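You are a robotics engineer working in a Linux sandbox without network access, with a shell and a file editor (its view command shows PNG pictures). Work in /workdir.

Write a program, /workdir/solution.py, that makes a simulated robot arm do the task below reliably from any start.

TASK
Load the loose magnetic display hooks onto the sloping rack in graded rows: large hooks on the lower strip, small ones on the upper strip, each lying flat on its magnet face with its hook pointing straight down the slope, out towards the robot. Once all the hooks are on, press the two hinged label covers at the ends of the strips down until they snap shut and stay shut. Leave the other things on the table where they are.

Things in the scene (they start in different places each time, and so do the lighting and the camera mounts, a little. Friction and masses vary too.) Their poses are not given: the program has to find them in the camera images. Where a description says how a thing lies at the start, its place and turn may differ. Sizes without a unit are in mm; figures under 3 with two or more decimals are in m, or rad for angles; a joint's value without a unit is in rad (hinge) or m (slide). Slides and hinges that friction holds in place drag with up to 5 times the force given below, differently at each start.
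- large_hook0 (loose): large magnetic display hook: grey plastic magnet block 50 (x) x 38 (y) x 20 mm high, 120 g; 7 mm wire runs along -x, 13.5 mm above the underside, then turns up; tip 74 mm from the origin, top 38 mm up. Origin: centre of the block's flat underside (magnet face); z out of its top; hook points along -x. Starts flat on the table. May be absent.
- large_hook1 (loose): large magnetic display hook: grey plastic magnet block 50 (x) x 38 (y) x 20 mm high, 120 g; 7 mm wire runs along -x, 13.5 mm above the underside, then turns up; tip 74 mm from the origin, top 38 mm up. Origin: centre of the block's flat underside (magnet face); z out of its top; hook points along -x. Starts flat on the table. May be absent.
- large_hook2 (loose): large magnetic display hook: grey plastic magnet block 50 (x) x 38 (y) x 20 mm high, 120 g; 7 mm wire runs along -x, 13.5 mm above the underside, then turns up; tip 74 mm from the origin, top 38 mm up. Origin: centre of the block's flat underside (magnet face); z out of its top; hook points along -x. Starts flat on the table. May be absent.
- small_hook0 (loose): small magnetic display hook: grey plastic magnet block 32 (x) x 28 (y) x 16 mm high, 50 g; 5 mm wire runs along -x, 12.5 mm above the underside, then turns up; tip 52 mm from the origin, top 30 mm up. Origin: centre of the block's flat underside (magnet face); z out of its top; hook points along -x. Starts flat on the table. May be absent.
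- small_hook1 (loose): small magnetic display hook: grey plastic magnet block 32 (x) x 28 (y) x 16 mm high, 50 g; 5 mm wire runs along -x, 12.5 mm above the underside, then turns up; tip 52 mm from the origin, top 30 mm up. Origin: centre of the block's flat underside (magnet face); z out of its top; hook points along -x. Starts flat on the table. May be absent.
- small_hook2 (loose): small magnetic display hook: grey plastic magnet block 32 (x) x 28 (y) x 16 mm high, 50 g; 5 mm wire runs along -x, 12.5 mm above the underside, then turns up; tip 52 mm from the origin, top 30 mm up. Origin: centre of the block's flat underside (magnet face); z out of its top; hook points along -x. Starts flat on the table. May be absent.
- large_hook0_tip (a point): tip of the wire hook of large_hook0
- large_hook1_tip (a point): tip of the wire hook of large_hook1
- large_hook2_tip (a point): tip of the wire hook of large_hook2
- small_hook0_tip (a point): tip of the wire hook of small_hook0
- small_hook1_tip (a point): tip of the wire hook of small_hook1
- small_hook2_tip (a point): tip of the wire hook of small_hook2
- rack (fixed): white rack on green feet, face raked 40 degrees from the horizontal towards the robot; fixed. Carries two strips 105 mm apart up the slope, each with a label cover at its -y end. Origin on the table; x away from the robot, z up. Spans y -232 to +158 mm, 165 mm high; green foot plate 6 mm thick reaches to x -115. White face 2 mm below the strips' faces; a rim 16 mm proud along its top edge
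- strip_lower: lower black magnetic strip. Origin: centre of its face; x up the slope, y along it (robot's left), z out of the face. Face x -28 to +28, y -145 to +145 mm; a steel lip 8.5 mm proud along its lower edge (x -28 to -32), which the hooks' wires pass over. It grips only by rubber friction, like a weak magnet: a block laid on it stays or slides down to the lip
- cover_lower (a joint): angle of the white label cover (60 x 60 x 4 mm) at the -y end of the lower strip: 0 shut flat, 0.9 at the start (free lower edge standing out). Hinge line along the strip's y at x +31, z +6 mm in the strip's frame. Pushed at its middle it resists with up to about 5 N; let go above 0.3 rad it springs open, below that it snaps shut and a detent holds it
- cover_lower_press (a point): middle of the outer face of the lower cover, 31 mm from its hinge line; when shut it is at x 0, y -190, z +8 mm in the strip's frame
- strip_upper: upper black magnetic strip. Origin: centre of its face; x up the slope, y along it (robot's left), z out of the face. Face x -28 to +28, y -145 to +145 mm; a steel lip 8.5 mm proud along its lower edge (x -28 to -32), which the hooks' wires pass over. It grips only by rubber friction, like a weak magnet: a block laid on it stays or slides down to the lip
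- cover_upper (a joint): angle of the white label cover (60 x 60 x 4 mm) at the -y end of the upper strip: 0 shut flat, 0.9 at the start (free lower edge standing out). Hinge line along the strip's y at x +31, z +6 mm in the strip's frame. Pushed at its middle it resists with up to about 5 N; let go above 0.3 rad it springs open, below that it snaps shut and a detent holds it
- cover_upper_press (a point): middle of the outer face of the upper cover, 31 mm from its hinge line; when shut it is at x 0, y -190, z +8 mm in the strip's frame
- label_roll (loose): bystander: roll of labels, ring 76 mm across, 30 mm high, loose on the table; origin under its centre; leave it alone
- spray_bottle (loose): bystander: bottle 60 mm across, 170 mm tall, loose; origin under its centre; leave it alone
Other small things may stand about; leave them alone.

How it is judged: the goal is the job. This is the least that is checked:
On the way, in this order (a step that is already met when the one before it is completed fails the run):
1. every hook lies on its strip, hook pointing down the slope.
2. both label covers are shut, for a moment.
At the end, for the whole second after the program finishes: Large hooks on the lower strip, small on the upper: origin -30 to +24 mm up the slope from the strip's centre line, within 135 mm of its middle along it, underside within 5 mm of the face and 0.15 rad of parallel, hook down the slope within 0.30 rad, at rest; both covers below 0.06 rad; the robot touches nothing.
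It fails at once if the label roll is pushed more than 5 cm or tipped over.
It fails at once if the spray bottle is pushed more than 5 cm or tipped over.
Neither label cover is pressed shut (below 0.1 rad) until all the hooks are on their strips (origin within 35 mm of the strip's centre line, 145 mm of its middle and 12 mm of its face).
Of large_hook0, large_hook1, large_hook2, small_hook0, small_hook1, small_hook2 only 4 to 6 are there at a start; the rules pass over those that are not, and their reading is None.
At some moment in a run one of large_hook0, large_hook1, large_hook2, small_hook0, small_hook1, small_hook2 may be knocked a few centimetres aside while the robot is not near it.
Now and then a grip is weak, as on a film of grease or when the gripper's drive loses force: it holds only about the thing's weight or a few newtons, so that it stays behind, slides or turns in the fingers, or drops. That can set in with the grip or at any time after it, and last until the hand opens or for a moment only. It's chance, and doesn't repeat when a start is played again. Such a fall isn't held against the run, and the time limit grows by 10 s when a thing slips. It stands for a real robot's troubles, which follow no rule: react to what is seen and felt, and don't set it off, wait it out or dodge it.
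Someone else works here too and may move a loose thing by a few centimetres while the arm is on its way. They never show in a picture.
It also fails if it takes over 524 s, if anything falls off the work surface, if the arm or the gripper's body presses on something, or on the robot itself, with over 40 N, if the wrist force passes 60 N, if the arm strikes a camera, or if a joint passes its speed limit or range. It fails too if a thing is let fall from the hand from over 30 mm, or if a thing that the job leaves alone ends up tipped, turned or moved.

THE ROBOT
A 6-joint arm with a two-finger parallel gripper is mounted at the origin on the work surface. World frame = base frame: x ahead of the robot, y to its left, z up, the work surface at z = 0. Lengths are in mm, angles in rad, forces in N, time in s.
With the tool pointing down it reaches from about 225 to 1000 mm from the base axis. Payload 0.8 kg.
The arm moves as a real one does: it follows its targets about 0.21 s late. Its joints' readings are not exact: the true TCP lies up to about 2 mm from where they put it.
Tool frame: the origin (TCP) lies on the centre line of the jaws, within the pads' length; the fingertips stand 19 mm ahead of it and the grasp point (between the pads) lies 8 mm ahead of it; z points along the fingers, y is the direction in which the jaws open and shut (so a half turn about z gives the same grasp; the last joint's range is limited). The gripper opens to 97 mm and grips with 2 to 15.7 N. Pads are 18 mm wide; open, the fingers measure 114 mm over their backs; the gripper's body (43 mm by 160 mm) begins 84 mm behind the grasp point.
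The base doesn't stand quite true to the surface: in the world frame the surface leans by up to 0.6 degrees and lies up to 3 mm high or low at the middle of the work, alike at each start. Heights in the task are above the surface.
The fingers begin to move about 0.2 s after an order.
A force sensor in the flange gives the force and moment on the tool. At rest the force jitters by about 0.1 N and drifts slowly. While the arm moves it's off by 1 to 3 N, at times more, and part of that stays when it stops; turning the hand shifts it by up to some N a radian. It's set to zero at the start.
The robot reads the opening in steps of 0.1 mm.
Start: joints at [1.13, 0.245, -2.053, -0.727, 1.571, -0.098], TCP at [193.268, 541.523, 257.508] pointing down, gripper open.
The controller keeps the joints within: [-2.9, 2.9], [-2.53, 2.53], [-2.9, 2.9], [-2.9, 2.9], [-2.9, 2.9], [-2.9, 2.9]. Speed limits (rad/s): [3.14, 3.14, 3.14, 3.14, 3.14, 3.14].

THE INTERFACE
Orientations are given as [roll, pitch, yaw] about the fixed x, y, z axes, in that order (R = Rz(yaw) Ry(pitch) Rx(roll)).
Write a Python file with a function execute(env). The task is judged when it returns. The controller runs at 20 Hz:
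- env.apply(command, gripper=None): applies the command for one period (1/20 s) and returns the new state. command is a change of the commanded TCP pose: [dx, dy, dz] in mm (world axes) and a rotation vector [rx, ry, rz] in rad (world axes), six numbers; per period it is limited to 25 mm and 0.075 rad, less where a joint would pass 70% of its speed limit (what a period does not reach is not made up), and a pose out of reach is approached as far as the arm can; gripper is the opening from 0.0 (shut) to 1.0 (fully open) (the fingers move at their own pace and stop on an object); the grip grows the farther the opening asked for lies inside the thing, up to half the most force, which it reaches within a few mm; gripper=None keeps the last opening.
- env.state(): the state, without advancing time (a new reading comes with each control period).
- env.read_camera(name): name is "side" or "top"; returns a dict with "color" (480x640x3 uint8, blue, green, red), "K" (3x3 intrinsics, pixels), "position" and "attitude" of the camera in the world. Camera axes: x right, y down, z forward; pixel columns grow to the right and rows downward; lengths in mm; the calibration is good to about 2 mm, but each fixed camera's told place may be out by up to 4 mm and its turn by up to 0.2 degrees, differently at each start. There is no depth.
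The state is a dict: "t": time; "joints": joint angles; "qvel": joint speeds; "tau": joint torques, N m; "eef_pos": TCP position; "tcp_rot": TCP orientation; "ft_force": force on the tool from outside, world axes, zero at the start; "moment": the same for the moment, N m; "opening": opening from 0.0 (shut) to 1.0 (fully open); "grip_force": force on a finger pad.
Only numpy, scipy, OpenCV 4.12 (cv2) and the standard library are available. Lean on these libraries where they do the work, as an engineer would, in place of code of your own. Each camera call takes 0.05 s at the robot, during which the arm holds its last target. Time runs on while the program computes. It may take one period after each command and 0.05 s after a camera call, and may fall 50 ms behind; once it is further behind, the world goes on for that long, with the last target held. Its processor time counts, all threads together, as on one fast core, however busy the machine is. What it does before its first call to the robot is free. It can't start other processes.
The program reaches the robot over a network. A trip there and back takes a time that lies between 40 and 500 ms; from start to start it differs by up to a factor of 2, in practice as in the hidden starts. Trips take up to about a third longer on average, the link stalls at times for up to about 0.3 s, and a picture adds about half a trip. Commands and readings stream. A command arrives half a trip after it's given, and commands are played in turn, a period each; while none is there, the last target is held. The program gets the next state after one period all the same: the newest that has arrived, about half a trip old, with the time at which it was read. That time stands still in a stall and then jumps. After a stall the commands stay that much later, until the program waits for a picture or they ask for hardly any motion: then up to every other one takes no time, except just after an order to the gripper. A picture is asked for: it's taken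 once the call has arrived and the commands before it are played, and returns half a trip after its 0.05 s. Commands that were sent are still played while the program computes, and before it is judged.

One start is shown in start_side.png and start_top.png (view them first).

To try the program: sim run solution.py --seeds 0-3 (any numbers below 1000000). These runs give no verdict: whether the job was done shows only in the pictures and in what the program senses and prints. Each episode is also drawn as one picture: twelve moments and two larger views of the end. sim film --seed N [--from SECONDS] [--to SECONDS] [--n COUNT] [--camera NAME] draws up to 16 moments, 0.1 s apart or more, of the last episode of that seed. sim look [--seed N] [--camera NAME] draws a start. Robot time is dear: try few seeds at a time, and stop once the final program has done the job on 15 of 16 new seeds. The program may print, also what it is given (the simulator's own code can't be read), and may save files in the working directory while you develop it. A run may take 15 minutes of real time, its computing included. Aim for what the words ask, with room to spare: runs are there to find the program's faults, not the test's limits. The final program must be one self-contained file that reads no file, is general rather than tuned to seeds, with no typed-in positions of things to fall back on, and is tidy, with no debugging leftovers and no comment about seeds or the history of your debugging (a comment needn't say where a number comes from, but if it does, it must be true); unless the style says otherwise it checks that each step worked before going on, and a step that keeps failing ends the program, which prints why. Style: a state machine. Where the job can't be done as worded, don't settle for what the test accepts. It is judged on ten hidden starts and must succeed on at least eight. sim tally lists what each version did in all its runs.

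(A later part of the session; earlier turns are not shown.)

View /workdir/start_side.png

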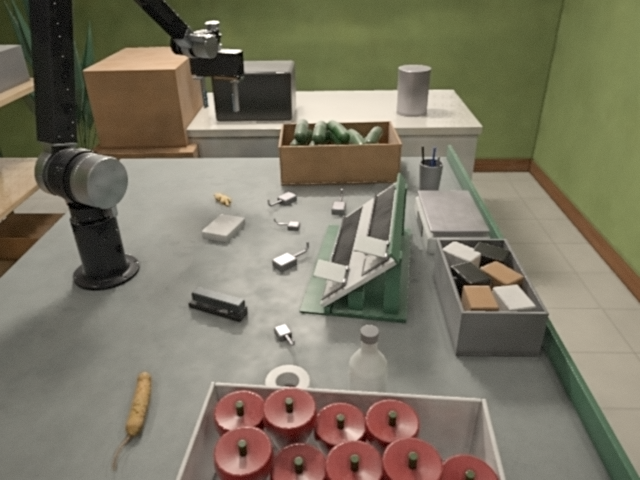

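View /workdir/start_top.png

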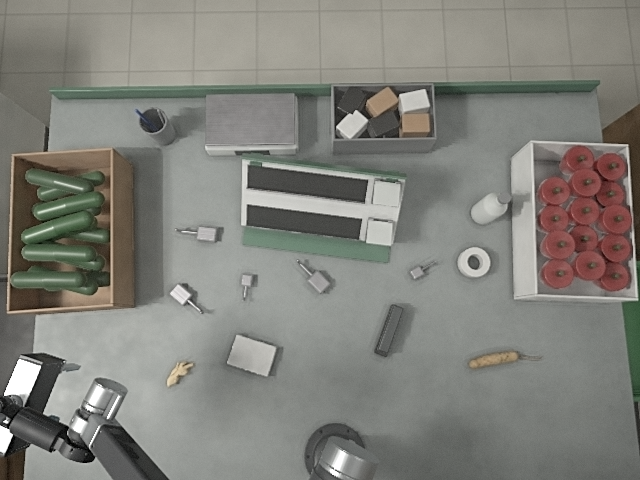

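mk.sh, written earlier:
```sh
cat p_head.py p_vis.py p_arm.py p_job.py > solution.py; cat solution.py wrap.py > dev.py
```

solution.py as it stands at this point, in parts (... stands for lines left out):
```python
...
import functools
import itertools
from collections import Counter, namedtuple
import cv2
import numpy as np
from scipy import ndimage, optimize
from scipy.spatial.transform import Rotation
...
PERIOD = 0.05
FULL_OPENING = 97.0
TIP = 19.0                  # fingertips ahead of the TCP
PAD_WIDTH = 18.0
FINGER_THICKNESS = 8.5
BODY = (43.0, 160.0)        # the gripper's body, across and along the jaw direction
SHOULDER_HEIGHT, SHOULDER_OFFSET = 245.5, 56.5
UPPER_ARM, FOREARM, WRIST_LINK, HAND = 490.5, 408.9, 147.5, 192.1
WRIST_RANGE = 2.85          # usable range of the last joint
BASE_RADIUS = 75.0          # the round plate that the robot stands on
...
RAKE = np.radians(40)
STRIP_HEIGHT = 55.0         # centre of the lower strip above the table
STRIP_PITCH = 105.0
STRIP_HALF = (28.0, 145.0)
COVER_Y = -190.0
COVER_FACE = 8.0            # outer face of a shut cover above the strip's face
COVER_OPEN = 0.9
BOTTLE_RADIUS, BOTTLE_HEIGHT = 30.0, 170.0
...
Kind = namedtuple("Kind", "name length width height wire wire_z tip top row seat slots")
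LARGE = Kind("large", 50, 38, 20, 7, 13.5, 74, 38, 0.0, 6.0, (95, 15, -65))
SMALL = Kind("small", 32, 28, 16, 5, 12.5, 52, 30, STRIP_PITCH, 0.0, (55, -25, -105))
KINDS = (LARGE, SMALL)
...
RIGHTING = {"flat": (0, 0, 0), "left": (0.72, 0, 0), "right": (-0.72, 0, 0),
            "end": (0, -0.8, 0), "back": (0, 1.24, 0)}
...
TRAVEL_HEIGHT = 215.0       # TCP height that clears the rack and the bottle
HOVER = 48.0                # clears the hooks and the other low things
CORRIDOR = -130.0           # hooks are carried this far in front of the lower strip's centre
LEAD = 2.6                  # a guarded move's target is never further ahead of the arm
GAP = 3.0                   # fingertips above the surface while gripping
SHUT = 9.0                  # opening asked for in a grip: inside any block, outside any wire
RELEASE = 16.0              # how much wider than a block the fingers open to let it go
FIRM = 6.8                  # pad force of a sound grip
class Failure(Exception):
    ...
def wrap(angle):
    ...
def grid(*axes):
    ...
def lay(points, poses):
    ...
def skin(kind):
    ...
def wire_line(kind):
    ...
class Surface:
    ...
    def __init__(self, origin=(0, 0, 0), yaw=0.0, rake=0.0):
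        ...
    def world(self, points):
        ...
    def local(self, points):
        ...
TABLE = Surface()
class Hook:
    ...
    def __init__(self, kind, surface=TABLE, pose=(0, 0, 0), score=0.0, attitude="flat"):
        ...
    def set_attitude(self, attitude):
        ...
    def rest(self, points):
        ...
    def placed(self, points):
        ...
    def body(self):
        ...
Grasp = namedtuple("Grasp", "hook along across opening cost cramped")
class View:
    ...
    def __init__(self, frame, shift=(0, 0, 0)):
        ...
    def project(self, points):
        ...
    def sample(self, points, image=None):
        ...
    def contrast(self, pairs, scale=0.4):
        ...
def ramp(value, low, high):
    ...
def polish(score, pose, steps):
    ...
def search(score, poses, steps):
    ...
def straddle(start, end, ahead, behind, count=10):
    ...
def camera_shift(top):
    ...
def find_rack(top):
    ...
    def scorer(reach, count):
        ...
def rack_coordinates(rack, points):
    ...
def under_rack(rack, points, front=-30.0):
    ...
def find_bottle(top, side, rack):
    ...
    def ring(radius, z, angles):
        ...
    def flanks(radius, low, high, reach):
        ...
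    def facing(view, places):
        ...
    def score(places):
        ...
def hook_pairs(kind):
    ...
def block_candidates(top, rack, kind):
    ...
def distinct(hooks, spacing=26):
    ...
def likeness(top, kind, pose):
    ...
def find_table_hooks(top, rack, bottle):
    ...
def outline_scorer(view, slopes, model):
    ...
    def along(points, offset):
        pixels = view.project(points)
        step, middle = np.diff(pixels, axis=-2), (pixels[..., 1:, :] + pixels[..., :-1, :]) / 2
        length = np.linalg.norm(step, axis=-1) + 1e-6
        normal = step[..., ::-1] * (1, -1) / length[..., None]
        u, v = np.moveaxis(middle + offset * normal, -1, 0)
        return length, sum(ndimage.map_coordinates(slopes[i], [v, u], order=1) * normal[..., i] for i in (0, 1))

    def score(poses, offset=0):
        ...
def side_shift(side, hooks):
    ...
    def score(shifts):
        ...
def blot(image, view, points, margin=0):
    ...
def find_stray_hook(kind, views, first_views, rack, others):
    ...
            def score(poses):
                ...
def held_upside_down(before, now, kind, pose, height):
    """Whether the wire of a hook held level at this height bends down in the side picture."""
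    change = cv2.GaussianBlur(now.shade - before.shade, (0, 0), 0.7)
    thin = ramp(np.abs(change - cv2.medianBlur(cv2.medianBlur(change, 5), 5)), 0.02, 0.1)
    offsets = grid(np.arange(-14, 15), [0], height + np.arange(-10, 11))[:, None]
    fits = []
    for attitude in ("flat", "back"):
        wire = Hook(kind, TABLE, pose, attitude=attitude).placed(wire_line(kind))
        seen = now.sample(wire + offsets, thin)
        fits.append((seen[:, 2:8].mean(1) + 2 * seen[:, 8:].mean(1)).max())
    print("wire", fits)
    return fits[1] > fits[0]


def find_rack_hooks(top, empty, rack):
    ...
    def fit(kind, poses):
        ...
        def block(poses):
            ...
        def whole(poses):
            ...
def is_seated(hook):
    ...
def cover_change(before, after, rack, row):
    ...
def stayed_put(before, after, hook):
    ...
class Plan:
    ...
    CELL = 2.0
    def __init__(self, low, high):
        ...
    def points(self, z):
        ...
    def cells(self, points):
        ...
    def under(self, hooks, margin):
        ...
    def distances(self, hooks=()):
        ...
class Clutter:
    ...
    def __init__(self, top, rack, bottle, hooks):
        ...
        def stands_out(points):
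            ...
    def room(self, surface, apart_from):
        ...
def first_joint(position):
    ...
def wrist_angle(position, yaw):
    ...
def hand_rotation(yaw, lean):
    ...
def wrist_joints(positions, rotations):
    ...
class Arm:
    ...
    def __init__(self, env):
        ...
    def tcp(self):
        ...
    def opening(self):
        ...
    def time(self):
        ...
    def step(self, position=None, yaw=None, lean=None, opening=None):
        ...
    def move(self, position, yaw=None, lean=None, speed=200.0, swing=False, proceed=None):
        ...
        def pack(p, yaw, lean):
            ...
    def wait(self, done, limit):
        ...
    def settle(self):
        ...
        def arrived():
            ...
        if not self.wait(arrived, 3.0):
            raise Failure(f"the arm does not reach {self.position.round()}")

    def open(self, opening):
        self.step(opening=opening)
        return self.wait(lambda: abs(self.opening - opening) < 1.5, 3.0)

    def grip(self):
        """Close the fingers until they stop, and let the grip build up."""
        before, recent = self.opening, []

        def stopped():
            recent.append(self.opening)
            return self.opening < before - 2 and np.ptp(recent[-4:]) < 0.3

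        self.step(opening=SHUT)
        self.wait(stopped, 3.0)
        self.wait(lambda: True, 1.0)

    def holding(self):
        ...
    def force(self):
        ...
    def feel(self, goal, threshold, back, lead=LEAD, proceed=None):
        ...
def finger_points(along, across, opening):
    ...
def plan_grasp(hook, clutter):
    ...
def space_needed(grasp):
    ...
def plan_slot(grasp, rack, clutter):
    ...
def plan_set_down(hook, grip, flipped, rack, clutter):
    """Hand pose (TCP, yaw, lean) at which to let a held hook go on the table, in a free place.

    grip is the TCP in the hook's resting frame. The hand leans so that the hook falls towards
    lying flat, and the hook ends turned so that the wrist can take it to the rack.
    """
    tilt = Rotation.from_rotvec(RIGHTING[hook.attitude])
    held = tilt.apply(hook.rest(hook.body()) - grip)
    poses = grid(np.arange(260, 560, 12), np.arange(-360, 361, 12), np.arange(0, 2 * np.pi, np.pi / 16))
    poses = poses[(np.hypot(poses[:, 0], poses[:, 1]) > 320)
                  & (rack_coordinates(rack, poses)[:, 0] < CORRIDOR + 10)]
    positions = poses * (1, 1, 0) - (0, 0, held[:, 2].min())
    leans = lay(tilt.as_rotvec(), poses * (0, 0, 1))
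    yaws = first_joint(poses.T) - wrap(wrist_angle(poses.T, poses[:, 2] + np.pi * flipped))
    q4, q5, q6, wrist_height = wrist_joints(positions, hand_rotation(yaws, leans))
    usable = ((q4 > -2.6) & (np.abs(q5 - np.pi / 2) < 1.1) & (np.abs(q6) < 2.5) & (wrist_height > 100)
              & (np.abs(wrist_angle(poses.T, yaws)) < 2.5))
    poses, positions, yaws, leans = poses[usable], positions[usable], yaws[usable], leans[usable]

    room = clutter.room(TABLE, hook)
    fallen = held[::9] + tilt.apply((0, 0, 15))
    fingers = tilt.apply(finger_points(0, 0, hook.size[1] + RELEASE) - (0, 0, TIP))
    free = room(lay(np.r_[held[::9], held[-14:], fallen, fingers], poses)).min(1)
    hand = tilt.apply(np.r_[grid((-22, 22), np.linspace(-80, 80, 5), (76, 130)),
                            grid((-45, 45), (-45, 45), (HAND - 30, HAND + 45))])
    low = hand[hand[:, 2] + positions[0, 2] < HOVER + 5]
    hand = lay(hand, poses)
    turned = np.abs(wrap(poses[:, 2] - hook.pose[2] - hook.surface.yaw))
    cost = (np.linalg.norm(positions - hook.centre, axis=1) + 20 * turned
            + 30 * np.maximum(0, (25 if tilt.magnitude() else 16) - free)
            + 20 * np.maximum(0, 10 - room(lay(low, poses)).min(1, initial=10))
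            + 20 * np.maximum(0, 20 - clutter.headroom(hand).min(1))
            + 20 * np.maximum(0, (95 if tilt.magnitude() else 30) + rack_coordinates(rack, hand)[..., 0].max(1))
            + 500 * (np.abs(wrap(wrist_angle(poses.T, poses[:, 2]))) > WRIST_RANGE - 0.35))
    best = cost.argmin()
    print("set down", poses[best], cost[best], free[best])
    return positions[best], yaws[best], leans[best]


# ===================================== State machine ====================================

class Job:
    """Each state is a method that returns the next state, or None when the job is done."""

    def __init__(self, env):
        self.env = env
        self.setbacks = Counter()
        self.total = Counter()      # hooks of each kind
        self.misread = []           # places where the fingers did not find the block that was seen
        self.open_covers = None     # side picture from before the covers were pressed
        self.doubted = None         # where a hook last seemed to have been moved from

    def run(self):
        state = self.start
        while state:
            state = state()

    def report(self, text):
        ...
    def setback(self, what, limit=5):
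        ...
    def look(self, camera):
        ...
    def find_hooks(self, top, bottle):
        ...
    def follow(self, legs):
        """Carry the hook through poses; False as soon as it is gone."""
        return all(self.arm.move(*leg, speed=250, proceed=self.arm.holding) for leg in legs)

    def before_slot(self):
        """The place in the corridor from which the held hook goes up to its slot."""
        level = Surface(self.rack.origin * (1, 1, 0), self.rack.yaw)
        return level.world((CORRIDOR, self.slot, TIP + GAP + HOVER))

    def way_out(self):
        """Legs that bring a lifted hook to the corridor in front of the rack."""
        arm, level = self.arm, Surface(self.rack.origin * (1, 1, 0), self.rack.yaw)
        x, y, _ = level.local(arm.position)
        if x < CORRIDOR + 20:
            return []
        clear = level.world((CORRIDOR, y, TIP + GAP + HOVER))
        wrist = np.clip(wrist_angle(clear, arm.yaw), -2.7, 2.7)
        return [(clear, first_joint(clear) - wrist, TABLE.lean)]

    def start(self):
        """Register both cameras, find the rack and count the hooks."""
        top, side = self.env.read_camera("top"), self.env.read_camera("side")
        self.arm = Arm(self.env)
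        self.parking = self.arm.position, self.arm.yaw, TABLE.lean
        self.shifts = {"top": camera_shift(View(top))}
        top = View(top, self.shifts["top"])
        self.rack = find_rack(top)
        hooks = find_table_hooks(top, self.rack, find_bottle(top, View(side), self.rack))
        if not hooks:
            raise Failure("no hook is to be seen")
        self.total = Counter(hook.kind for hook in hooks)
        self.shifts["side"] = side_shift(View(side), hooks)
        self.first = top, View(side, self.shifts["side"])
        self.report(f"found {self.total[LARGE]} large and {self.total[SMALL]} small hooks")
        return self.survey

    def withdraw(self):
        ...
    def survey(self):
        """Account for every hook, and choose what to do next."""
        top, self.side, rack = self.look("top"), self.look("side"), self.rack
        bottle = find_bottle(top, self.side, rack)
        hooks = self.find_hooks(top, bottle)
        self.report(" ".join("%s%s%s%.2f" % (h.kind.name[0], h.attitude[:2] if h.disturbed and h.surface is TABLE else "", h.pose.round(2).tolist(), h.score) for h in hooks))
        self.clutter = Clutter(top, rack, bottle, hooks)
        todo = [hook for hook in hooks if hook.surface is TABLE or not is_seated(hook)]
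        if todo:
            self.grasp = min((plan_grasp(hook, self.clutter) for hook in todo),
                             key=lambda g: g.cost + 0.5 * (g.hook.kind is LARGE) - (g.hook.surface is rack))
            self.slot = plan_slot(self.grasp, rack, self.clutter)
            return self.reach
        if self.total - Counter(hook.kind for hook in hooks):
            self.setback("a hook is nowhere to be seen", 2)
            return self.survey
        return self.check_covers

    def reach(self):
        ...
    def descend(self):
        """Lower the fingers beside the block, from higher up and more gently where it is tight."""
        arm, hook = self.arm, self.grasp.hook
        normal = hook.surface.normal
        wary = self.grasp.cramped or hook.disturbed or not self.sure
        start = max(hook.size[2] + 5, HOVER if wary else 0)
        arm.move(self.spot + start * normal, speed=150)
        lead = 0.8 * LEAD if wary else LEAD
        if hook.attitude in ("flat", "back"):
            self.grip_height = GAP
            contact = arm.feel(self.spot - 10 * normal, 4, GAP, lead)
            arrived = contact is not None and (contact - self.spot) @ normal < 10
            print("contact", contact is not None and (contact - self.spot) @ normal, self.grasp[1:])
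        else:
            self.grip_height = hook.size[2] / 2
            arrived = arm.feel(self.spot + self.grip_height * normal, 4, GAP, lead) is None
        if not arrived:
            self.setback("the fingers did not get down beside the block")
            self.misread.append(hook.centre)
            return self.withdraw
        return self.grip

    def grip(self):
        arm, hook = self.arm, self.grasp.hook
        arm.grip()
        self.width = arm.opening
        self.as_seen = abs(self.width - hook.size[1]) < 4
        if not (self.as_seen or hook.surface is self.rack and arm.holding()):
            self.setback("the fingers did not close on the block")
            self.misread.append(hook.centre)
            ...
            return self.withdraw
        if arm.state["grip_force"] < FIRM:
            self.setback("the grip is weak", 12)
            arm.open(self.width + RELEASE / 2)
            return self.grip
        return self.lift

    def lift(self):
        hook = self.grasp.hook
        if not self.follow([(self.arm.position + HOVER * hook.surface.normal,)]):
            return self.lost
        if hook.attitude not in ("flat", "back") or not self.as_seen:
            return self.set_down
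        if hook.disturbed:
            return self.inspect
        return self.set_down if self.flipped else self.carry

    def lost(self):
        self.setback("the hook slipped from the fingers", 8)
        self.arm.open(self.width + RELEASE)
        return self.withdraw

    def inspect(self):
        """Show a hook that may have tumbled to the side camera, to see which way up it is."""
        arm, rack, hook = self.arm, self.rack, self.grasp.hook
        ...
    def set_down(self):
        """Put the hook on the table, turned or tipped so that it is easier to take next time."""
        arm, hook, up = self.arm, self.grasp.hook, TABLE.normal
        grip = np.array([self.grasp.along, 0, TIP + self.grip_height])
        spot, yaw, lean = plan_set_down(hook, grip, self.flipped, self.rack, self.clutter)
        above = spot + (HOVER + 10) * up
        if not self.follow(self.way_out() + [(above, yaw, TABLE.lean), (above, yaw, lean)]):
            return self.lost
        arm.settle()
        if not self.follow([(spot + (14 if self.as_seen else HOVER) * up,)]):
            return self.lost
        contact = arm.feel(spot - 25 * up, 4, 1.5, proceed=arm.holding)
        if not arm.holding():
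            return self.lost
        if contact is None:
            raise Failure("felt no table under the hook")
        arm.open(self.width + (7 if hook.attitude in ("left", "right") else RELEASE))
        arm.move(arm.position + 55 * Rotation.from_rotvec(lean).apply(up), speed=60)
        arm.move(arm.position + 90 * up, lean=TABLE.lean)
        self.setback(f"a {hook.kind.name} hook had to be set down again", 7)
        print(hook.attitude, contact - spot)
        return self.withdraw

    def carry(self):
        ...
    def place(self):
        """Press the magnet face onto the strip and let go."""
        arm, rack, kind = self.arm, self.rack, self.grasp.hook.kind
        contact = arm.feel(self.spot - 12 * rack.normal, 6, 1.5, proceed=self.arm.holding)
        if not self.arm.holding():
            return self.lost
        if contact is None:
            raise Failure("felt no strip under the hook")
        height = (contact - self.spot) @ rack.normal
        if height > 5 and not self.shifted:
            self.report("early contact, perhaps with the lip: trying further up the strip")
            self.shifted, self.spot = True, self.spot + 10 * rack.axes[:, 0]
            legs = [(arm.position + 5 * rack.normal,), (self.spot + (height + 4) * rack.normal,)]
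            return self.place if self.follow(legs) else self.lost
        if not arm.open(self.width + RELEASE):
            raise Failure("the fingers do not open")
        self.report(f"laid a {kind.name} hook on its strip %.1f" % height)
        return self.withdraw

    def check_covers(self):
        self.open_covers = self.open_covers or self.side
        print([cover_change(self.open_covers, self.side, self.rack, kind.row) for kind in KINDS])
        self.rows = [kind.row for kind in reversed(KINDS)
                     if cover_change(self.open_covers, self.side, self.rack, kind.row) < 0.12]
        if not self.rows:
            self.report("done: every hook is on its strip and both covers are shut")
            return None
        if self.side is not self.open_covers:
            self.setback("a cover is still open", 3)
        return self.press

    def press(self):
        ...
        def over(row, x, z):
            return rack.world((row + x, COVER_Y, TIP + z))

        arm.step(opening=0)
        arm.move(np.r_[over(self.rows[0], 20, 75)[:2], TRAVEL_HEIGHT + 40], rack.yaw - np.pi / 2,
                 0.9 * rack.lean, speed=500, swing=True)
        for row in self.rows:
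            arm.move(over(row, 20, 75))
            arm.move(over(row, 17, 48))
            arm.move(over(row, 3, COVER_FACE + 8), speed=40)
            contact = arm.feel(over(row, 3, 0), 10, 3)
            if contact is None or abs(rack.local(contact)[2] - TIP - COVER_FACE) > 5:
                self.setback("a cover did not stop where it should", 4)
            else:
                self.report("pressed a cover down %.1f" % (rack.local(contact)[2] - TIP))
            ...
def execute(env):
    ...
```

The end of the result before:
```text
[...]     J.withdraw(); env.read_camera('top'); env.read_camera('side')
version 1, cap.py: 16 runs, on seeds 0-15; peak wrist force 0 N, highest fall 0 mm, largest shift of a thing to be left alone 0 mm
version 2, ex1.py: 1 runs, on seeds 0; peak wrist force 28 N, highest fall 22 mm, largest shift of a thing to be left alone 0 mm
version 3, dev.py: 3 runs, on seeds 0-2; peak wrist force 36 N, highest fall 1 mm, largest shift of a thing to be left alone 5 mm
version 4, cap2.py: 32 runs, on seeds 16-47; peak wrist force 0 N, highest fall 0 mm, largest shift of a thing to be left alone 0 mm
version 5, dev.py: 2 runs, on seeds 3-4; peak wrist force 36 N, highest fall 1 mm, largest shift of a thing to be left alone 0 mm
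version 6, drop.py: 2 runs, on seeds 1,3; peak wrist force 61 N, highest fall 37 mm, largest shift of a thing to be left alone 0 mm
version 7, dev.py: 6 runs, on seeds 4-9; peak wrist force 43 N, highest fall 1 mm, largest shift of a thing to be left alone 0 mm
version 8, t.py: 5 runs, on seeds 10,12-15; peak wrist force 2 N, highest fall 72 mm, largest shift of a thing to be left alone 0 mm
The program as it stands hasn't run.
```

```bash
cd /workdir && cat > tumble.py <<'E'

def execute(env):
    J=Job(env); J.start(); J.survey(); a=J.arm; rng=np.random.default_rng(int(J.rack.origin[0]*100)); n=0
    for h in J.clutter.hooks:
        if abs(h.pose[1])>330 or h.pose[0]>520 or plan_grasp(h,J.clutter).cramped: continue
        p=np.r_[h.pose[:2],TIP+4]; w=wrap(wrist_angle(p,h.pose[2])); w=wrap(w+np.pi) if abs(w)>1.6 else w
        a.step(opening=h.kind.width+20); a.move(p+(0,0,130),first_joint(p)-w,np.zeros(3),speed=450,swing=True); a.settle()
        if stayed_put(J.side,J.look('side'),h)<.75: continue
        a.move(p,speed=200); a.settle(); a.grip(); a.move(p+(0,0,75),speed=250)
        rad=np.r_[p[:2]/np.hypot(*p[:2]),0]*np.sign(p[1])
        a.move(p+(-30,0,85),first_joint(p)-rng.uniform(-1.6,1.6),rad*1.0,speed=250); a.wait(lambda:True,1); a.open(90); a.move(a.position+(0,0,80),lean=np.zeros(3),speed=300)
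        n+=1
        if n==2: break
    s=J.withdraw()
    try:
        while s:
            if s==J.survey:
                s=s()
                odd=[h for h in J.clutter.hooks if h.disturbed and h.surface is TABLE]
                if not odd: break
                J.grasp=plan_grasp(odd[0],J.clutter); J.slot=plan_slot(J.grasp,J.rack,J.clutter)
            else: s=s()
    except Failure as e: print('Stopped',e)
E
sh mk.sh; cat solution.py tumble.py wrap.py > t.py; sim run t.py --seeds 14-15
```

```text
seed 14: ran (212.1 s, 14.28 s of it while the program computed)
  peaks (forces smoothed over 0.04 s; joint_speed as a share of its limit): {'wrist_N': 29.35, 'joint_speed': 0.55}; upsets: ['small_hook1 knocked at 52.5 s']
  printed:
    [  1.3 s] found 3 large and 3 small hooks
    [  1.3 s] l[440.95, -11.09, 1.98]2.42 s[392.57, 400.15, 5.97]2.41 s[529.89, -309.25, 9.25]2.39 s[464.08, 205.74, 4.16]2.36 l[539.94, 427.17, 1.83]2.30 l[372.82, -232.18, 4.3]2.19
    [ 40.6 s] s[392.49, 400.13, 5.97]2.41 s[529.9, -309.11, 9.24]2.40 l[539.93, 427.2, 1.83]2.30 l[372.79, -232.11, 4.3]2.19 sfl[452.65, 248.18, 1.23]2.36 lfl[410.36, -30.48, 3.97]2.32
    contact -1.1183824198574221 (0, 0.0, np.float64(56.0), np.float64(0.24618784005918865), np.False_)
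    wire [np.float32(2.898162), np.float32(1.4095398)]
    [ 88.4 s] laid a small hook on its strip 1.3
    [ 92.7 s] s[93.83, 57.24, -0.04]889.17 s[392.4, 400.14, 5.97]2.41 l[539.93, 427.1, 1.83]2.31 l[372.67, -232.08, 4.3]2.20 sfl[500.66, -280.35, 3.14]2.48 lfl[410.35, -30.51, 3.97]2.33
    contact 0.08750077595505701 (0, 0.0, np.float64(56.0), np.float64(0.2461881954737082), np.False_)
    wire [np.float32(2.875069), np.float32(1.1866167)]
    [146.7 s] laid a small hook on its strip 1.7
    [151.2 s] s[92.84, -21.2, -0.03]1072.47 s[93.82, 57.25, -0.06]883.24 s[392.48, 400.13, 5.97]2.40 l[539.87, 427.22, 1.83]2.30 l[372.99, -232.26, 4.31]2.19 lfl[410.4, -30.47, 3.97]2.31
    contact -0.6927551928211813 (0, -7.0, np.float64(80.0), np.float64(0.362591528322917), np.False_)
    wire [np.float32(2.6302402), np.float32(1.3071353)]
    [202.1 s] laid a large hook on its strip 0.8
    [206.6 s] s[92.76, -21.36, -0.03]1081.35 s[93.79, 57.22, -0.04]878.67 l[0.84, 98.33, -0.08]1769.88 s[392.71, 400.12, 5.97]2.40 l[539.93, 427.23, 1.83]2.31 l[372.96, -232.27, 4.3]2.18
    /workdir/data/run_306729.pkl
seed 15: ran (349.55 s, 38.55 s of it while the program computed)
  peaks (forces smoothed over 0.04 s; joint_speed as a share of its limit): {'wrist_N': 28.0, 'joint_speed': 0.54}; upsets: ['large_hook2 knocked at 37.7 s']
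  printed:
    [  1.1 s] found 3 large and 1 small hooks
    [  1.1 s] l[428.64, 250.61, 2.94]2.49 s[432.26, -263.54, 0.92]2.47 l[529.33, 325.36, 8.44]2.46 l[420.94, 66.71, 3.23]2.21
    [ 38.5 s] l[420.99, 66.7, 3.23]2.21 lfl[529.46, 325.59, 2.18]2.10 sfl[425.19, -278.93, 6.83]2.03 lle[457.93, 260.87, 3.51]89.09
    contact -0.8899443744041058 (0, 0.0, np.float64(66.0), np.float64(0.26427710538478644), np.False_)
    wire [np.float32(1.5337687), np.float32(0.96354115)]
    [ 85.0 s] laid a large hook on its strip 0.5
    [ 89.3 s] l[-1.35, 96.89, 0.01]1815.01 l[420.96, 66.7, 3.23]2.22 sfl[425.2, -278.94, 6.83]2.03 lle[458.01, 260.38, 3.52]118.97
    contact -0.3524029016967134 (0, 0.0, np.float64(56.0), np.float64(0.2461871828116158), np.False_)
    wire [np.float32(0.9068509), np.float32(1.3835484)]
    set down [ 392.         -276.            4.12334036] 92.74701138381897 99.29753269845128
    [146.6 s] a small hook had to be set down again
    back [ 0.22934642  0.40864217 -2.77318871]
    [152.6 s] l[-1.6, 96.87, 0.01]1782.30 l[420.96, 66.65, 3.24]2.21 lle[458.13, 261.0, 3.51]118.60 sen[396.06, -260.53, 0.93]89.07
    set down [464.        264.          4.3196899] 50.077709483268215 92.13034245024816
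    [193.8 s] a large hook had to be set down again
    left [0.45975321 0.48835099 2.56483004]
    [197.1 s] l[-1.62, 97.0, 0.01]1802.41 l[420.97, 66.65, 3.24]2.21 lfl[465.65, 268.04, 4.31]2.38 sen[396.57, -266.01, 0.86]84.09
    contact -1.0447513622719633 (0, 0.0, np.float64(66.0), np.float64(0.24618718242013582), np.False_)
    wire [np.float32(1.6552135), np.float32(1.2250373)]
    [245.5 s] laid a large hook on its strip 1.0
    [250.0 s] l[-1.28, 16.25, 0.0]1616.71 l[-1.66, 97.09, 0.01]1812.77 l[420.94, 66.69, 3.23]2.19 sen[395.77, -262.45, 1.02]88.68
    set down [ 380.        -264.           0.9817477] 32.95950412145173 84.40379138403677
    [289.0 s] a small hook had to be set down again
    end [0.16718678 0.81470942 6.09776969]
    [294.1 s] l[-1.29, 16.26, -0.0]1613.55 l[-1.62, 96.98, 0.01]1802.96 l[420.94, 66.7, 3.23]2.19 sfl[383.66, -258.69, 1.0]2.45
    contact -0.5292048077559848 (0, 0.0, np.float64(56.0), np.float64(0.24618718238023315), np.False_)
    wire [np.float32(1.2155427), np.float32(0.9931326)]
    [340.3 s] laid a small hook on its strip 1.2
    [344.6 s] s[92.15, 57.15, -0.06]869.41 l[-1.92, 16.96, -0.07]1642.24 l[-1.62, 96.99, 0.01]1795.96 l[420.95, 66.69, 3.23]2.19
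    /workdir/data/run_281554.pkl
seed 14 drawn, picture: /workdir/pics/film_69_14.png
seed 15 drawn, picture: /workdir/pics/film_69_15.png
2 run
```

```bash
cd /workdir && cat lg.py; python3 lg.py 306729 146 207 1.0
```

View /workdir/pics/film_69_15.png

```text
import pickle,sys,numpy as np
np.set_printoptions(precision=2,suppress=True,linewidth=200)
pics,log=pickle.load(open('data/run_%s.pkl'%sys.argv[1],'rb'))
for c,g,s in log[::int(sys.argv[4])]:
    if float(sys.argv[2])<s['t']<float(sys.argv[3]): print('%.2f'%s['t'],c[:3],g,s['eef_pos'],s['ft_force'],'%.1f %.1f'%(s['opening']*97,s['grip_force']))
Traceback (most recent call last):
  File "/workdir/lg.py", line 4, in <module>
    for c,g,s in log[::int(sys.argv[4])]:
                       ~~~^^^^^^^^^^^^^
ValueError: invalid literal for int() with base 10: '1.0'
```

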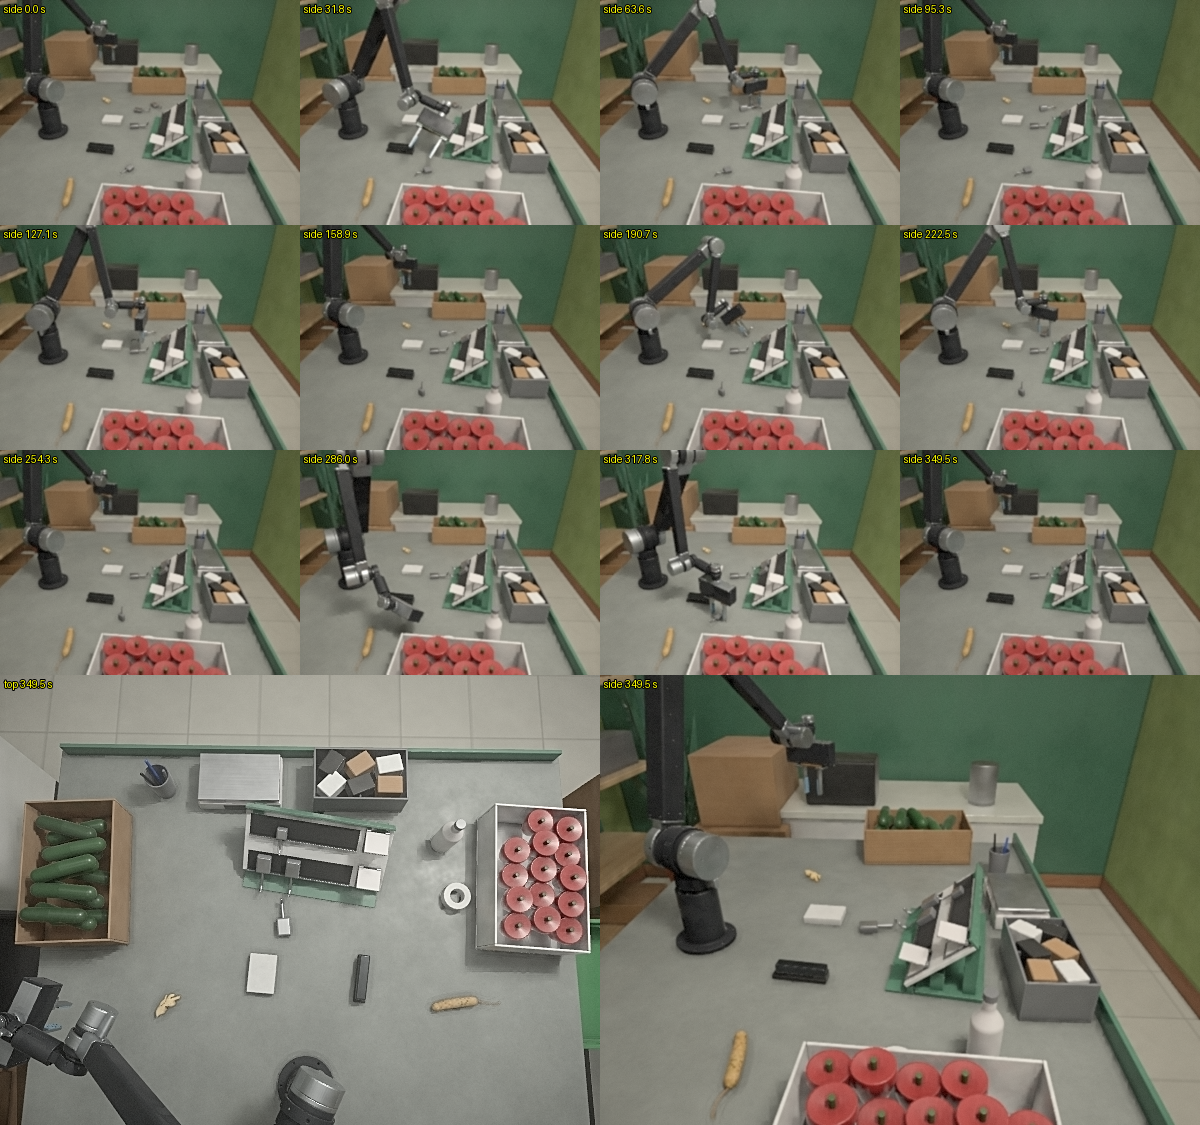

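```bash
cd /workdir && python3 lg.py 306729 146 207 16
```

```text
146.73 [-0.55 -0.04  0.65] None [648.8   16.91 142.4 ] [ 0.49  0.51 -1.08] 44.0 0.0
147.52 [0.   0.   5.86] None [644.46  16.77 147.53] [-0.24 -0.13 -0.52] 44.0 0.0
148.29 [-3.43 15.05  0.87] None [621.88  15.15 198.65] [ 0.09  1.34 -0.48] 44.0 0.0
149.03 [-16.44  16.3    1.35] None [607.39  89.02 216.42] [ 1.41 -0.3   0.19] 44.0 0.0
149.91 [-7.62  2.47  0.48] None [433.   401.42 236.93] [ 0.   -1.56 -1.11] 44.0 0.0
150.70 [0. 0. 0.] None [213.83 532.16 253.43] [0.17 0.29 1.14] 44.0 0.0
155.15 [ 1.9  -1.23 -0.12] None [193.25 541.52 257.51] [ 0.04  0.13 -0.96] 44.0 0.0
155.95 [ 6.68 -6.19 -0.52] None [200.19 538.96 259.37] [-0.45 -0.33  0.07] 79.9 0.0
156.73 [  5.61 -10.69  -0.74] None [280.27 474.16 252.14] [ 1.22 -0.63 -0.03] 80.0 0.0
157.55 [  0.93 -10.6   -0.72] None [385.08 331.69 241.63] [-0.13  0.96 -1.09] 80.0 0.0
158.36 [-1.45 -6.05 -0.45] None [433.43 152.73 229.6 ] [-0.53 -0.59 -0.56] 80.0 0.0
159.07 [-0.2  -0.51 -0.04] None [423.72  31.46 221.03] [ 0.42  0.65 -0.95] 80.0 0.0
159.96 [ 0.    0.   -4.17] None [406.04 -24.57 215.93] [ 0.29  0.66 -1.12] 80.0 0.0
160.75 [0. 0. 0.] None [405.77 -25.32 121.5 ] [-0.14  0.13 -0.64] 80.0 0.0
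162.32 [ 0.    0.   -5.61] None [405.39 -25.31 114.26] [ 0.58  0.68 -0.46] 80.0 0.0
163.12 [0. 0. 0.] None [405.39 -25.31  85.28] [ 0.54  0.62 -0.54] 80.0 0.0
163.87 [0. 0. 0.] None [405.48 -25.33  67.98] [ 0.14  0.98 -0.09] 80.0 0.0
164.72 [0. 0. 0.] None [405.4  -25.32  67.76] [ 0.11  0.8  -0.38] 80.0 0.0
165.49 [ 0.    0.   -0.08] None [405.59 -25.66  65.55] [ 0.76  0.56 -0.77] 80.0 0.0
166.32 [ 0.   0.  -0.1] None [405.13 -25.56  62.87] [ 0.68  1.26 -0.12] 80.0 0.0
167.13 [ 0.    0.   -0.21] None [405.21 -25.58  60.2 ] [ 0.48  0.99 -0.22] 80.0 0.0
167.93 [ 0.    0.   -0.29] None [405.27 -25.59  57.71] [ 0.61  0.84 -0.75] 80.0 0.0
168.72 [ 0.    0.   -0.45] None [405.32 -25.6   55.36] [ 0.26  0.95 -0.27] 80.0 0.0
169.46 [ 0.    0.   -0.09] None [405.36 -25.21  53.47] [ 0.29  0.78 -0.46] 80.0 0.0
170.32 [ 0.    0.   -0.17] None [405.37 -25.21  51.13] [-0.07  0.82 -0.38] 80.0 0.0
171.11 [ 0.    0.   -0.16] None [405.33 -25.2   48.88] [ 0.44  0.66 -0.53] 80.0 0.0
171.89 [ 0.    0.   -0.13] None [405.29 -25.12  46.71] [ 0.37  0.29 -0.27] 80.0 0.0
172.72 [ 0.   0.  -0.1] None [405.21 -25.1   44.41] [ 0.03  0.43 -0.05] 80.0 0.0
173.51 [ 0.    0.   -0.08] None [405.08 -25.08  42.27] [-0.09  0.25 -0.17] 80.0 0.0
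174.33 [ 0.    0.   -0.21] None [404.94 -25.05  39.94] [-0.18  0.1  -0.52] 80.0 0.0
175.08 [ 0.    0.   -0.11] None [405.49 -25.23  37.9 ] [0.4  0.64 0.36] 80.0 0.0
175.91 [ 0.    0.   -0.14] None [405.28 -25.19  35.61] [ 0.47  0.75 -0.7 ] 80.0 0.0
176.73 [ 0.    0.   -0.15] None [405.69 -25.6   33.37] [ 0.1   1.82 -0.63] 80.0 0.0
177.52 [ 0.    0.   -0.22] None [405.47 -25.56  31.31] [ 0.24  1.14 -0.48] 80.0 0.0
178.31 [0. 0. 0.] None [405.2  -25.51  29.14] [ 0.07  1.19 -0.51] 80.0 0.0
179.11 [ 0.    0.   -0.14] None [405.58 -25.59  26.91] [ 0.3   0.64 -0.43] 80.0 0.0
179.86 [ 0.    0.   -0.06] None [405.3  -25.52  25.05] [ 0.43  1.52 -0.45] 80.0 0.0
180.66 [ 0.   0.  -0.1] None [405.64 -25.55  23.03] [ 0.41  0.82 -0.45] 80.0 0.0
181.53 [ 0.    0.   -0.16] None [405.31 -25.16  20.77] [ 0.26  0.95 -0.35] 80.0 0.0
182.32 [ 0.    0.   -0.33] None [405.56 -25.21  18.42] [ 0.4   0.23 -0.54] 80.0 0.0
183.10 [0. 0. 0.] None [405.75 -25.26  18.07] [-13.89   5.02  22.65] 79.7 11.5
183.88 [0. 0. 0.] None [406.44 -25.35  24.29] [ 0.01  0.71 -0.35] 80.0 0.0
184.74 [0. 0. 0.] None [405.55 -25.17  22.02] [ 1.05  1.02 -0.55] 80.0 0.0
185.53 [0. 0. 0.] None [405.22 -25.1   21.22] [ 0.45  0.74 -0.86] 80.0 0.0
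186.29 [0. 0. 0.] None [405.27 -25.1   21.25] [ 0.43  0.88 -0.4 ] 38.1 7.8
187.13 [0.   0.   4.97] None [405.27 -25.11  21.25] [ 0.34  0.92 -0.49] 38.1 7.8
187.85 [0.7  2.53 0.03] None [405.87 -25.23  61.99] [-0.08  0.79 -1.95] 38.1 7.8
188.72 [1.11 4.03 0.04] None [405.63  -6.47  67.71] [-0.56 -0.35 -0.16] 38.1 7.8
189.50 [0.74 2.69 0.03] None [421.53  47.67  69.14] [-1.07  0.57 -1.08] 38.1 7.8
190.28 [0. 0. 0.] None [438.03 101.42  72.74] [-0.28  0.5  -1.03] 38.1 7.8
191.11 [0. 0. 0.] None [445.94 122.95  71.01] [-1.94  0.32 -0.97] 38.1 7.8
192.72 [9.32 0.64 1.56] None [446.46 123.53  70.76] [-1.16  0.46 -1.24] 38.1 7.8
193.52 [0. 0. 0.] None [502.81 128.1   80.38] [-0.83  0.45 -0.45] 38.1 7.8
194.32 [0. 0. 0.] None [558.24 132.03  86.16] [-0.05  0.14 -1.7 ] 38.1 7.8
195.10 [ 0.  0. -0.] None [558.77 132.02  85.76] [-0.43  0.78 -1.49] 38.1 7.8
195.93 [ 0.03  0.   -0.03] None [560.65 131.23  83.85] [-0.36  1.01 -1.15] 38.1 7.8
196.72 [ 0.04  0.   -0.05] None [562.37 131.49  81.56] [-0.24  0.34 -1.45] 38.1 7.8
197.41 [0. 0. 0.] None [564.12 131.22  79.49] [-0.44  0.42 -1.62] 38.1 7.8
198.30 [ 0.08  0.01 -0.09] None [566.01 131.66  77.22] [ 0.38  0.36 -1.45] 38.1 7.8
199.11 [0. 0. 0.] None [566.75 131.9   76.16] [-11.48   0.33  11.25] 38.1 7.9
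199.92 [ 0.72  0.05 -0.86] None [562.97 131.28  80.74] [ 0.1   0.46 -1.6 ] 38.1 7.8
200.71 [0. 0. 0.] None [564.76 131.46  80.32] [-0.3   0.85 -1.28] 38.1 7.8
201.53 [0. 0. 0.] None [565.61 131.58  77.7 ] [-0.07  0.55 -1.48] 38.1 7.8
202.29 [-3.33 -0.23  3.98] None [565.8  131.61  77.82] [-0.3   0.66 -0.44] 54.0 0.0
203.03 [0.   0.   9.67] None [556.01 129.88  87.82] [1.05 1.   0.76] 54.0 0.0
203.88 [-3.33 11.54  0.91] None [538.49 129.84 167.55] [ 0.91  0.91 -0.36] 54.0 0.0
204.72 [-15.66  14.37   1.58] None [517.86 191.58 216.15] [-1.97  0.84 -1.88] 54.0 0.0
205.49 [-0.82  0.33  0.06] None [357.91 436.21 238.38] [ 0.45  0.67 -0.75] 54.0 0.0
206.22 [0. 0. 0.] None [198.31 537.97 255.54] [-0.15 -0.45 -0.39] 54.0 0.0
```

```bash
cd /workdir && cat > ins.py <<'E'
import pickle,sys,cv2,numpy as np
from solution import *
T=[]
for id in sys.argv[1:]:
    pics,log=pickle.load(open('data/run_%s.pkl'%id,'rb'))
    for n,f,s in pics:
        if n=='side' and s['grip_force']>3:
            u,v=View(f).project(np.array(s['eef_pos'])-(0,0,15)).astype(int)
            T.append(cv2.resize(f['color'][v-35:v+35,u-55:u+45],None,fx=4,fy=4,interpolation=cv2.INTER_CUBIC))
while len(T)%4: T.append(T[0]*0)
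cv2.imwrite('pics/z.png',np.vstack([np.hstack(T[i:i+4]) for i in range(0,len(T),4)]))
E
python3 ins.py 306729 281554
```

View /workdir/pics/z.png

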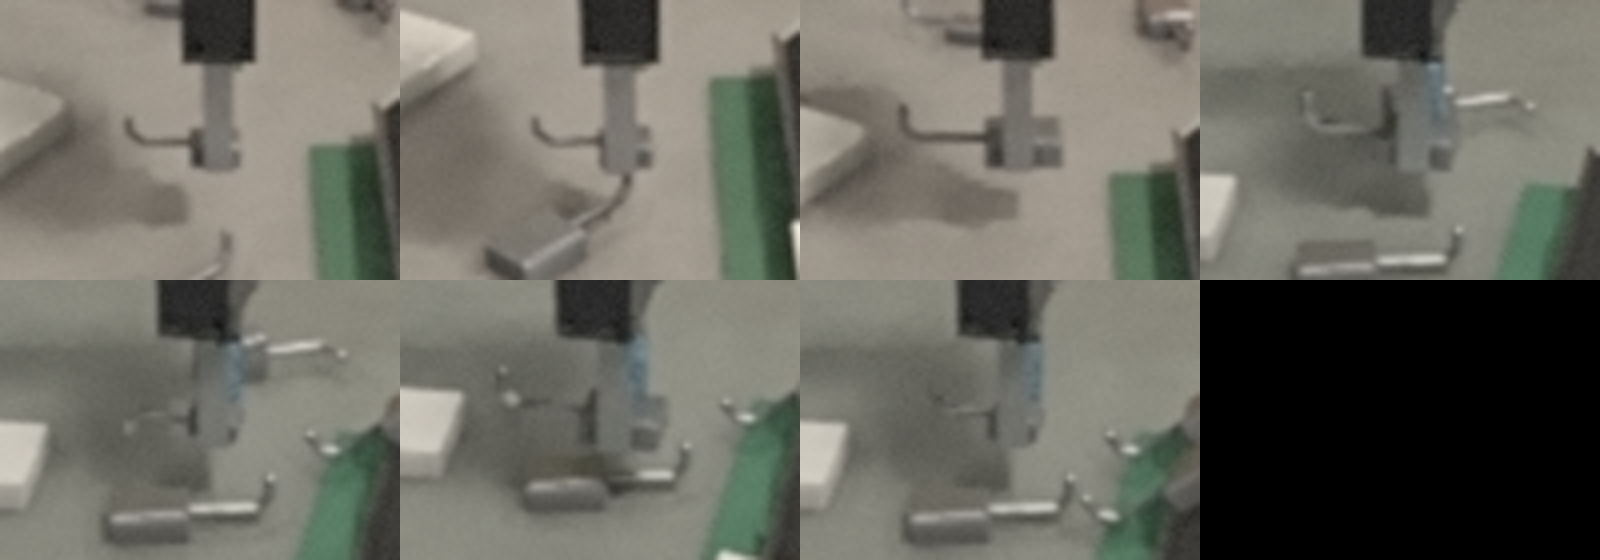

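```bash
cd /workdir && cat > ed.py <<'E'
import re
def sub(f,pairs):
    s=open(f).read()
    for a,b in pairs:
        assert s.count(a)==1,(f,a,s.count(a))
        s=s.replace(a,b)
    open(f,'w').write(s)
sub('p_vis.py',[('''    print("wire", fits)
    return fits[1] > fits[0]''','''    return fits[1] > 1.1 * fits[0]'''),
('''        return length, sum(ndimage.map_coordinates(slopes[i], [v, u], order=1) * normal[..., i] for i in (0, 1))
''','''        slope = np.stack([ndimage.map_coordinates(part, [v, u], order=1) for part in slopes], -1)
        return length, (slope * normal).sum(-1)
''')])
sub('p_job.py',[
('''    print("set down", poses[best], cost[best], free[best])\n''',''),
('''    turned = np.abs(wrap(poses[:, 2] - hook.pose[2] - hook.surface.yaw))
''','''    turned = np.abs(wrap(poses[:, 2] - hook.pose[2] - hook.surface.yaw))
    table_margin, rack_margin = (25, 95) if tilt.magnitude() else (16, 30)
'''),
('(25 if tilt.magnitude() else 16) - free','table_margin - free'),
('(95 if tilt.magnitude() else 30) + rack','rack_margin + rack'),
('''    """Each state is a method that returns the next state, or None when the job is done."""
''','''    """Each state is a method that returns the next state, or None when the job is done.

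    start -> survey
    survey -> reach -> descend -> grip -> lift -> carry -> place -> withdraw -> survey
    lift -> inspect -> carry or set_down        a hook that may have tumbled
    lift -> set_down -> withdraw                a hook that must be turned or righted first
    any state that holds a hook -> lost -> withdraw
    survey -> check_covers -> press -> withdraw, until check_covers finds both shut
    """
'''),
('''        self.misread = []  ''','''        self.remaining = 0          # hooks that should still be waiting for their place
        self.fallen = False         # whether a hook has fallen, and so may lie any way up
        self.misread = []  '''),
('''        self.total = Counter(hook.kind for hook in hooks)
''','''        self.total, self.remaining = Counter(hook.kind for hook in hooks), len(hooks)
'''),
('''        self.report(" ".join("%s%s%s%.2f" % (h.kind.name[0], h.attitude[:2] if h.disturbed and h.surface is TABLE else "", h.pose.round(2).tolist(), h.score) for h in hooks))
''',''),
('''        if todo:
            self.grasp''','''        self.report(f"hooks in place: {len(hooks) - len(todo)}, to do: {len(todo)}")
        self.fallen |= len(todo) > self.remaining or any(hook.attitude != "flat" for hook in todo)
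        self.remaining = len(todo)
        if todo:
            self.grasp'''),
("wary = self.grasp.cramped or hook.disturbed or not self.sure","wary = self.grasp.cramped or not self.sure or (self.fallen and hook.disturbed)"),
('''            print("contact", contact is not None and (contact - self.spot) @ normal, self.grasp[1:])\n''',''),
('''        if hook.disturbed:
            return self.inspect''','''        if self.fallen and hook.disturbed:
            return self.inspect'''),
('''        self.arm.open(self.width + RELEASE)
        return self.withdraw
''','''        self.fallen = True
        self.arm.open(self.width + RELEASE)
        return self.withdraw
'''),
('''        print(hook.attitude, contact - spot)\n''',''),
('''on its strip %.1f" % height)
''','''on its strip")
        self.remaining -= 1
'''),
('''        print([cover_change(self.open_covers, self.side, self.rack, kind.row) for kind in KINDS])\n''',''),
('''"pressed a cover down %.1f" % (rack.local(contact)[2] - TIP))''','''"pressed a cover down")'''),
('''    def grip(self):
''','''    def grip(self):
        """Close on the block, and check its width and the strength of the grip."""
'''),
('''    def lift(self):
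''','''    def lift(self):
        """Raise the hook, and decide whether it can go straight to the rack."""
'''),
('''    def lost(self):
''','''    def lost(self):
        """The fingers are empty: go and find the hook again."""
'''),
('''    def check_covers(self):
''','''    def check_covers(self):
        """A cover is still open if the side picture shows no change where it stood out."""
'''),
('''proceed=self.arm.holding)
        if not self.arm.holding():
            return self.lost
        if contact is None:
            raise Failure("felt no strip''','''proceed=arm.holding)
        if not arm.holding():
            return self.lost
        if contact is None:
            raise Failure("felt no strip'''),
('''        level = Surface(self.rack.origin * (1, 1, 0), self.rack.yaw)
        return level.world(''','''        return self.level.world('''),
('''        arm, level = self.arm, Surface(self.rack.origin * (1, 1, 0), self.rack.yaw)
''','''        arm, level = self.arm, self.level
'''),
('''        self.rack = find_rack(top)
''','''        self.rack = find_rack(top)
        self.level = Surface(self.rack.origin * (1, 1, 0), self.rack.yaw)
'''),
])
E
python3 ed.py && sh mk.sh && awk 'length>110{print FILENAME": "FNR": "length}' solution.py; python3 -m pyflakes solution.py; grep -n print solution.py; wc -l solution.py; sim run solution.py --seeds 100-103
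```

```text
solution.py: 618: 113
884:        print(f"[{self.arm.time:5.1f} s] {text}")
1167:        print(f"Stopped: {reason}")
1167 solution.py
seed 100: ran (304.06 s, 22.23 s of it while the program computed)
  peaks (forces smoothed over 0.04 s; joint_speed as a share of its limit): {'wrist_N': 31.66, 'joint_speed': 0.56}; upsets: ['small_hook2 knocked at 8.7 s']
  printed:
    [  0.9 s] found 3 large and 3 small hooks
    [  0.9 s] hooks in place: 0, to do: 6
    [ 34.9 s] laid a small hook on its strip
    [ 39.2 s] hooks in place: 1, to do: 5
    [ 70.4 s] laid a small hook on its strip
    [ 74.8 s] hooks in place: 2, to do: 4
    [107.6 s] laid a large hook on its strip
    [111.9 s] hooks in place: 3, to do: 3
    [142.5 s] laid a large hook on its strip
    [147.0 s] hooks in place: 4, to do: 2
    [168.6 s] the hook slipped from the fingers
    [174.4 s] hooks in place: 4, to do: 2
    [216.9 s] laid a large hook on its strip
    [221.6 s] hooks in place: 5, to do: 1
    [263.6 s] laid a small hook on its strip
    [268.3 s] hooks in place: 6, to do: 0
    [283.6 s] pressed a cover down
    [292.9 s] pressed a cover down
    [299.1 s] hooks in place: 6, to do: 0
    [299.1 s] done: every hook is on its strip and both covers are shut
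seed 101: ran (245.59 s, 17.52 s of it while the program computed)
  peaks (forces smoothed over 0.04 s; joint_speed as a share of its limit): {'wrist_N': 36.4, 'joint_speed': 0.57}; upsets: ['large_hook0 knocked at 32.5 s']
  printed:
    [  1.2 s] found 3 large and 1 small hooks
    [  1.2 s] hooks in place: 0, to do: 4
    [ 40.2 s] a small hook had to be set down again
    [ 45.1 s] hooks in place: 0, to do: 4
    [ 80.7 s] laid a small hook on its strip
    [ 85.0 s] hooks in place: 1, to do: 3
    [122.2 s] laid a large hook on its strip
    [126.6 s] hooks in place: 2, to do: 2
    [161.9 s] laid a large hook on its strip
    [166.4 s] hooks in place: 3, to do: 1
    [188.4 s] the grip is weak
    [203.8 s] laid a large hook on its strip
    [208.6 s] hooks in place: 4, to do: 0
    [224.5 s] pressed a cover down
    [234.2 s] pressed a cover down
    [240.5 s] hooks in place: 4, to do: 0
    [240.5 s] done: every hook is on its strip and both covers are shut
seed 102: ran (259.17 s, 17.79 s of it while the program computed)
  peaks (forces smoothed over 0.04 s; joint_speed as a share of its limit): {'wrist_N': 36.69, 'joint_speed': 0.56}; upsets: ['large_hook0 was moved 26 mm at 29.8 s', 'large_hook2 knocked at 33.3 s']
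  printed:
    [  1.3 s] found 3 large and 1 small hooks
    [  1.3 s] hooks in place: 0, to do: 4
    [ 43.1 s] laid a small hook on its strip
    [ 47.4 s] hooks in place: 1, to do: 3
    [ 84.4 s] laid a large hook on its strip
    [ 88.9 s] hooks in place: 2, to do: 2
    [126.1 s] laid a large hook on its strip
    [130.7 s] hooks in place: 3, to do: 1
    [172.1 s] a large hook had to be set down again
    [177.4 s] hooks in place: 3, to do: 1
    [215.4 s] laid a large hook on its strip
    [220.3 s] hooks in place: 4, to do: 0
    [236.9 s] pressed a cover down
    [247.3 s] pressed a cover down
    [253.7 s] hooks in place: 4, to do: 0
    [253.7 s] done: every hook is on its strip and both covers are shut
seed 103: ran (253.3 s, 19.64 s of it while the program computed)
  peaks (forces smoothed over 0.04 s; joint_speed as a share of its limit): {'wrist_N': 36.15, 'joint_speed': 0.58}; upsets: ['small_hook1 knocked at 25.0 s', 'large_hook0 was moved 18 mm at 91.8 s']
  printed:
    [  0.8 s] found 3 large and 2 small hooks
    [  0.8 s] hooks in place: 0, to do: 5
    [ 40.6 s] laid a small hook on its strip
    [ 44.8 s] hooks in place: 1, to do: 4
    [ 79.5 s] laid a small hook on its strip
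    [ 83.8 s] hooks in place: 2, to do: 3
    [ 94.5 s] the hook seems to have been moved
    [102.2 s] hooks in place: 2, to do: 3
    [139.3 s] laid a large hook on its strip
    [143.7 s] hooks in place: 3, to do: 2
    [176.3 s] laid a large hook on its strip
    [180.7 s] hooks in place: 4, to do: 1
    [213.3 s] laid a large hook on its strip
    [218.0 s] hooks in place: 5, to do: 0
    [233.2 s] pressed a cover down
    [242.5 s] pressed a cover down
    [248.5 s] hooks in place: 5, to do: 0
    [248.5 s] done: every hook is on its strip and both covers are shut
seed 100 drawn, picture: /workdir/pics/film_73_100.png
seed 101 drawn, picture: /workdir/pics/film_73_101.png
seed 102 drawn, picture: /workdir/pics/film_73_102.png
seed 103 drawn, picture: /workdir/pics/film_73_103.png
4 run
```

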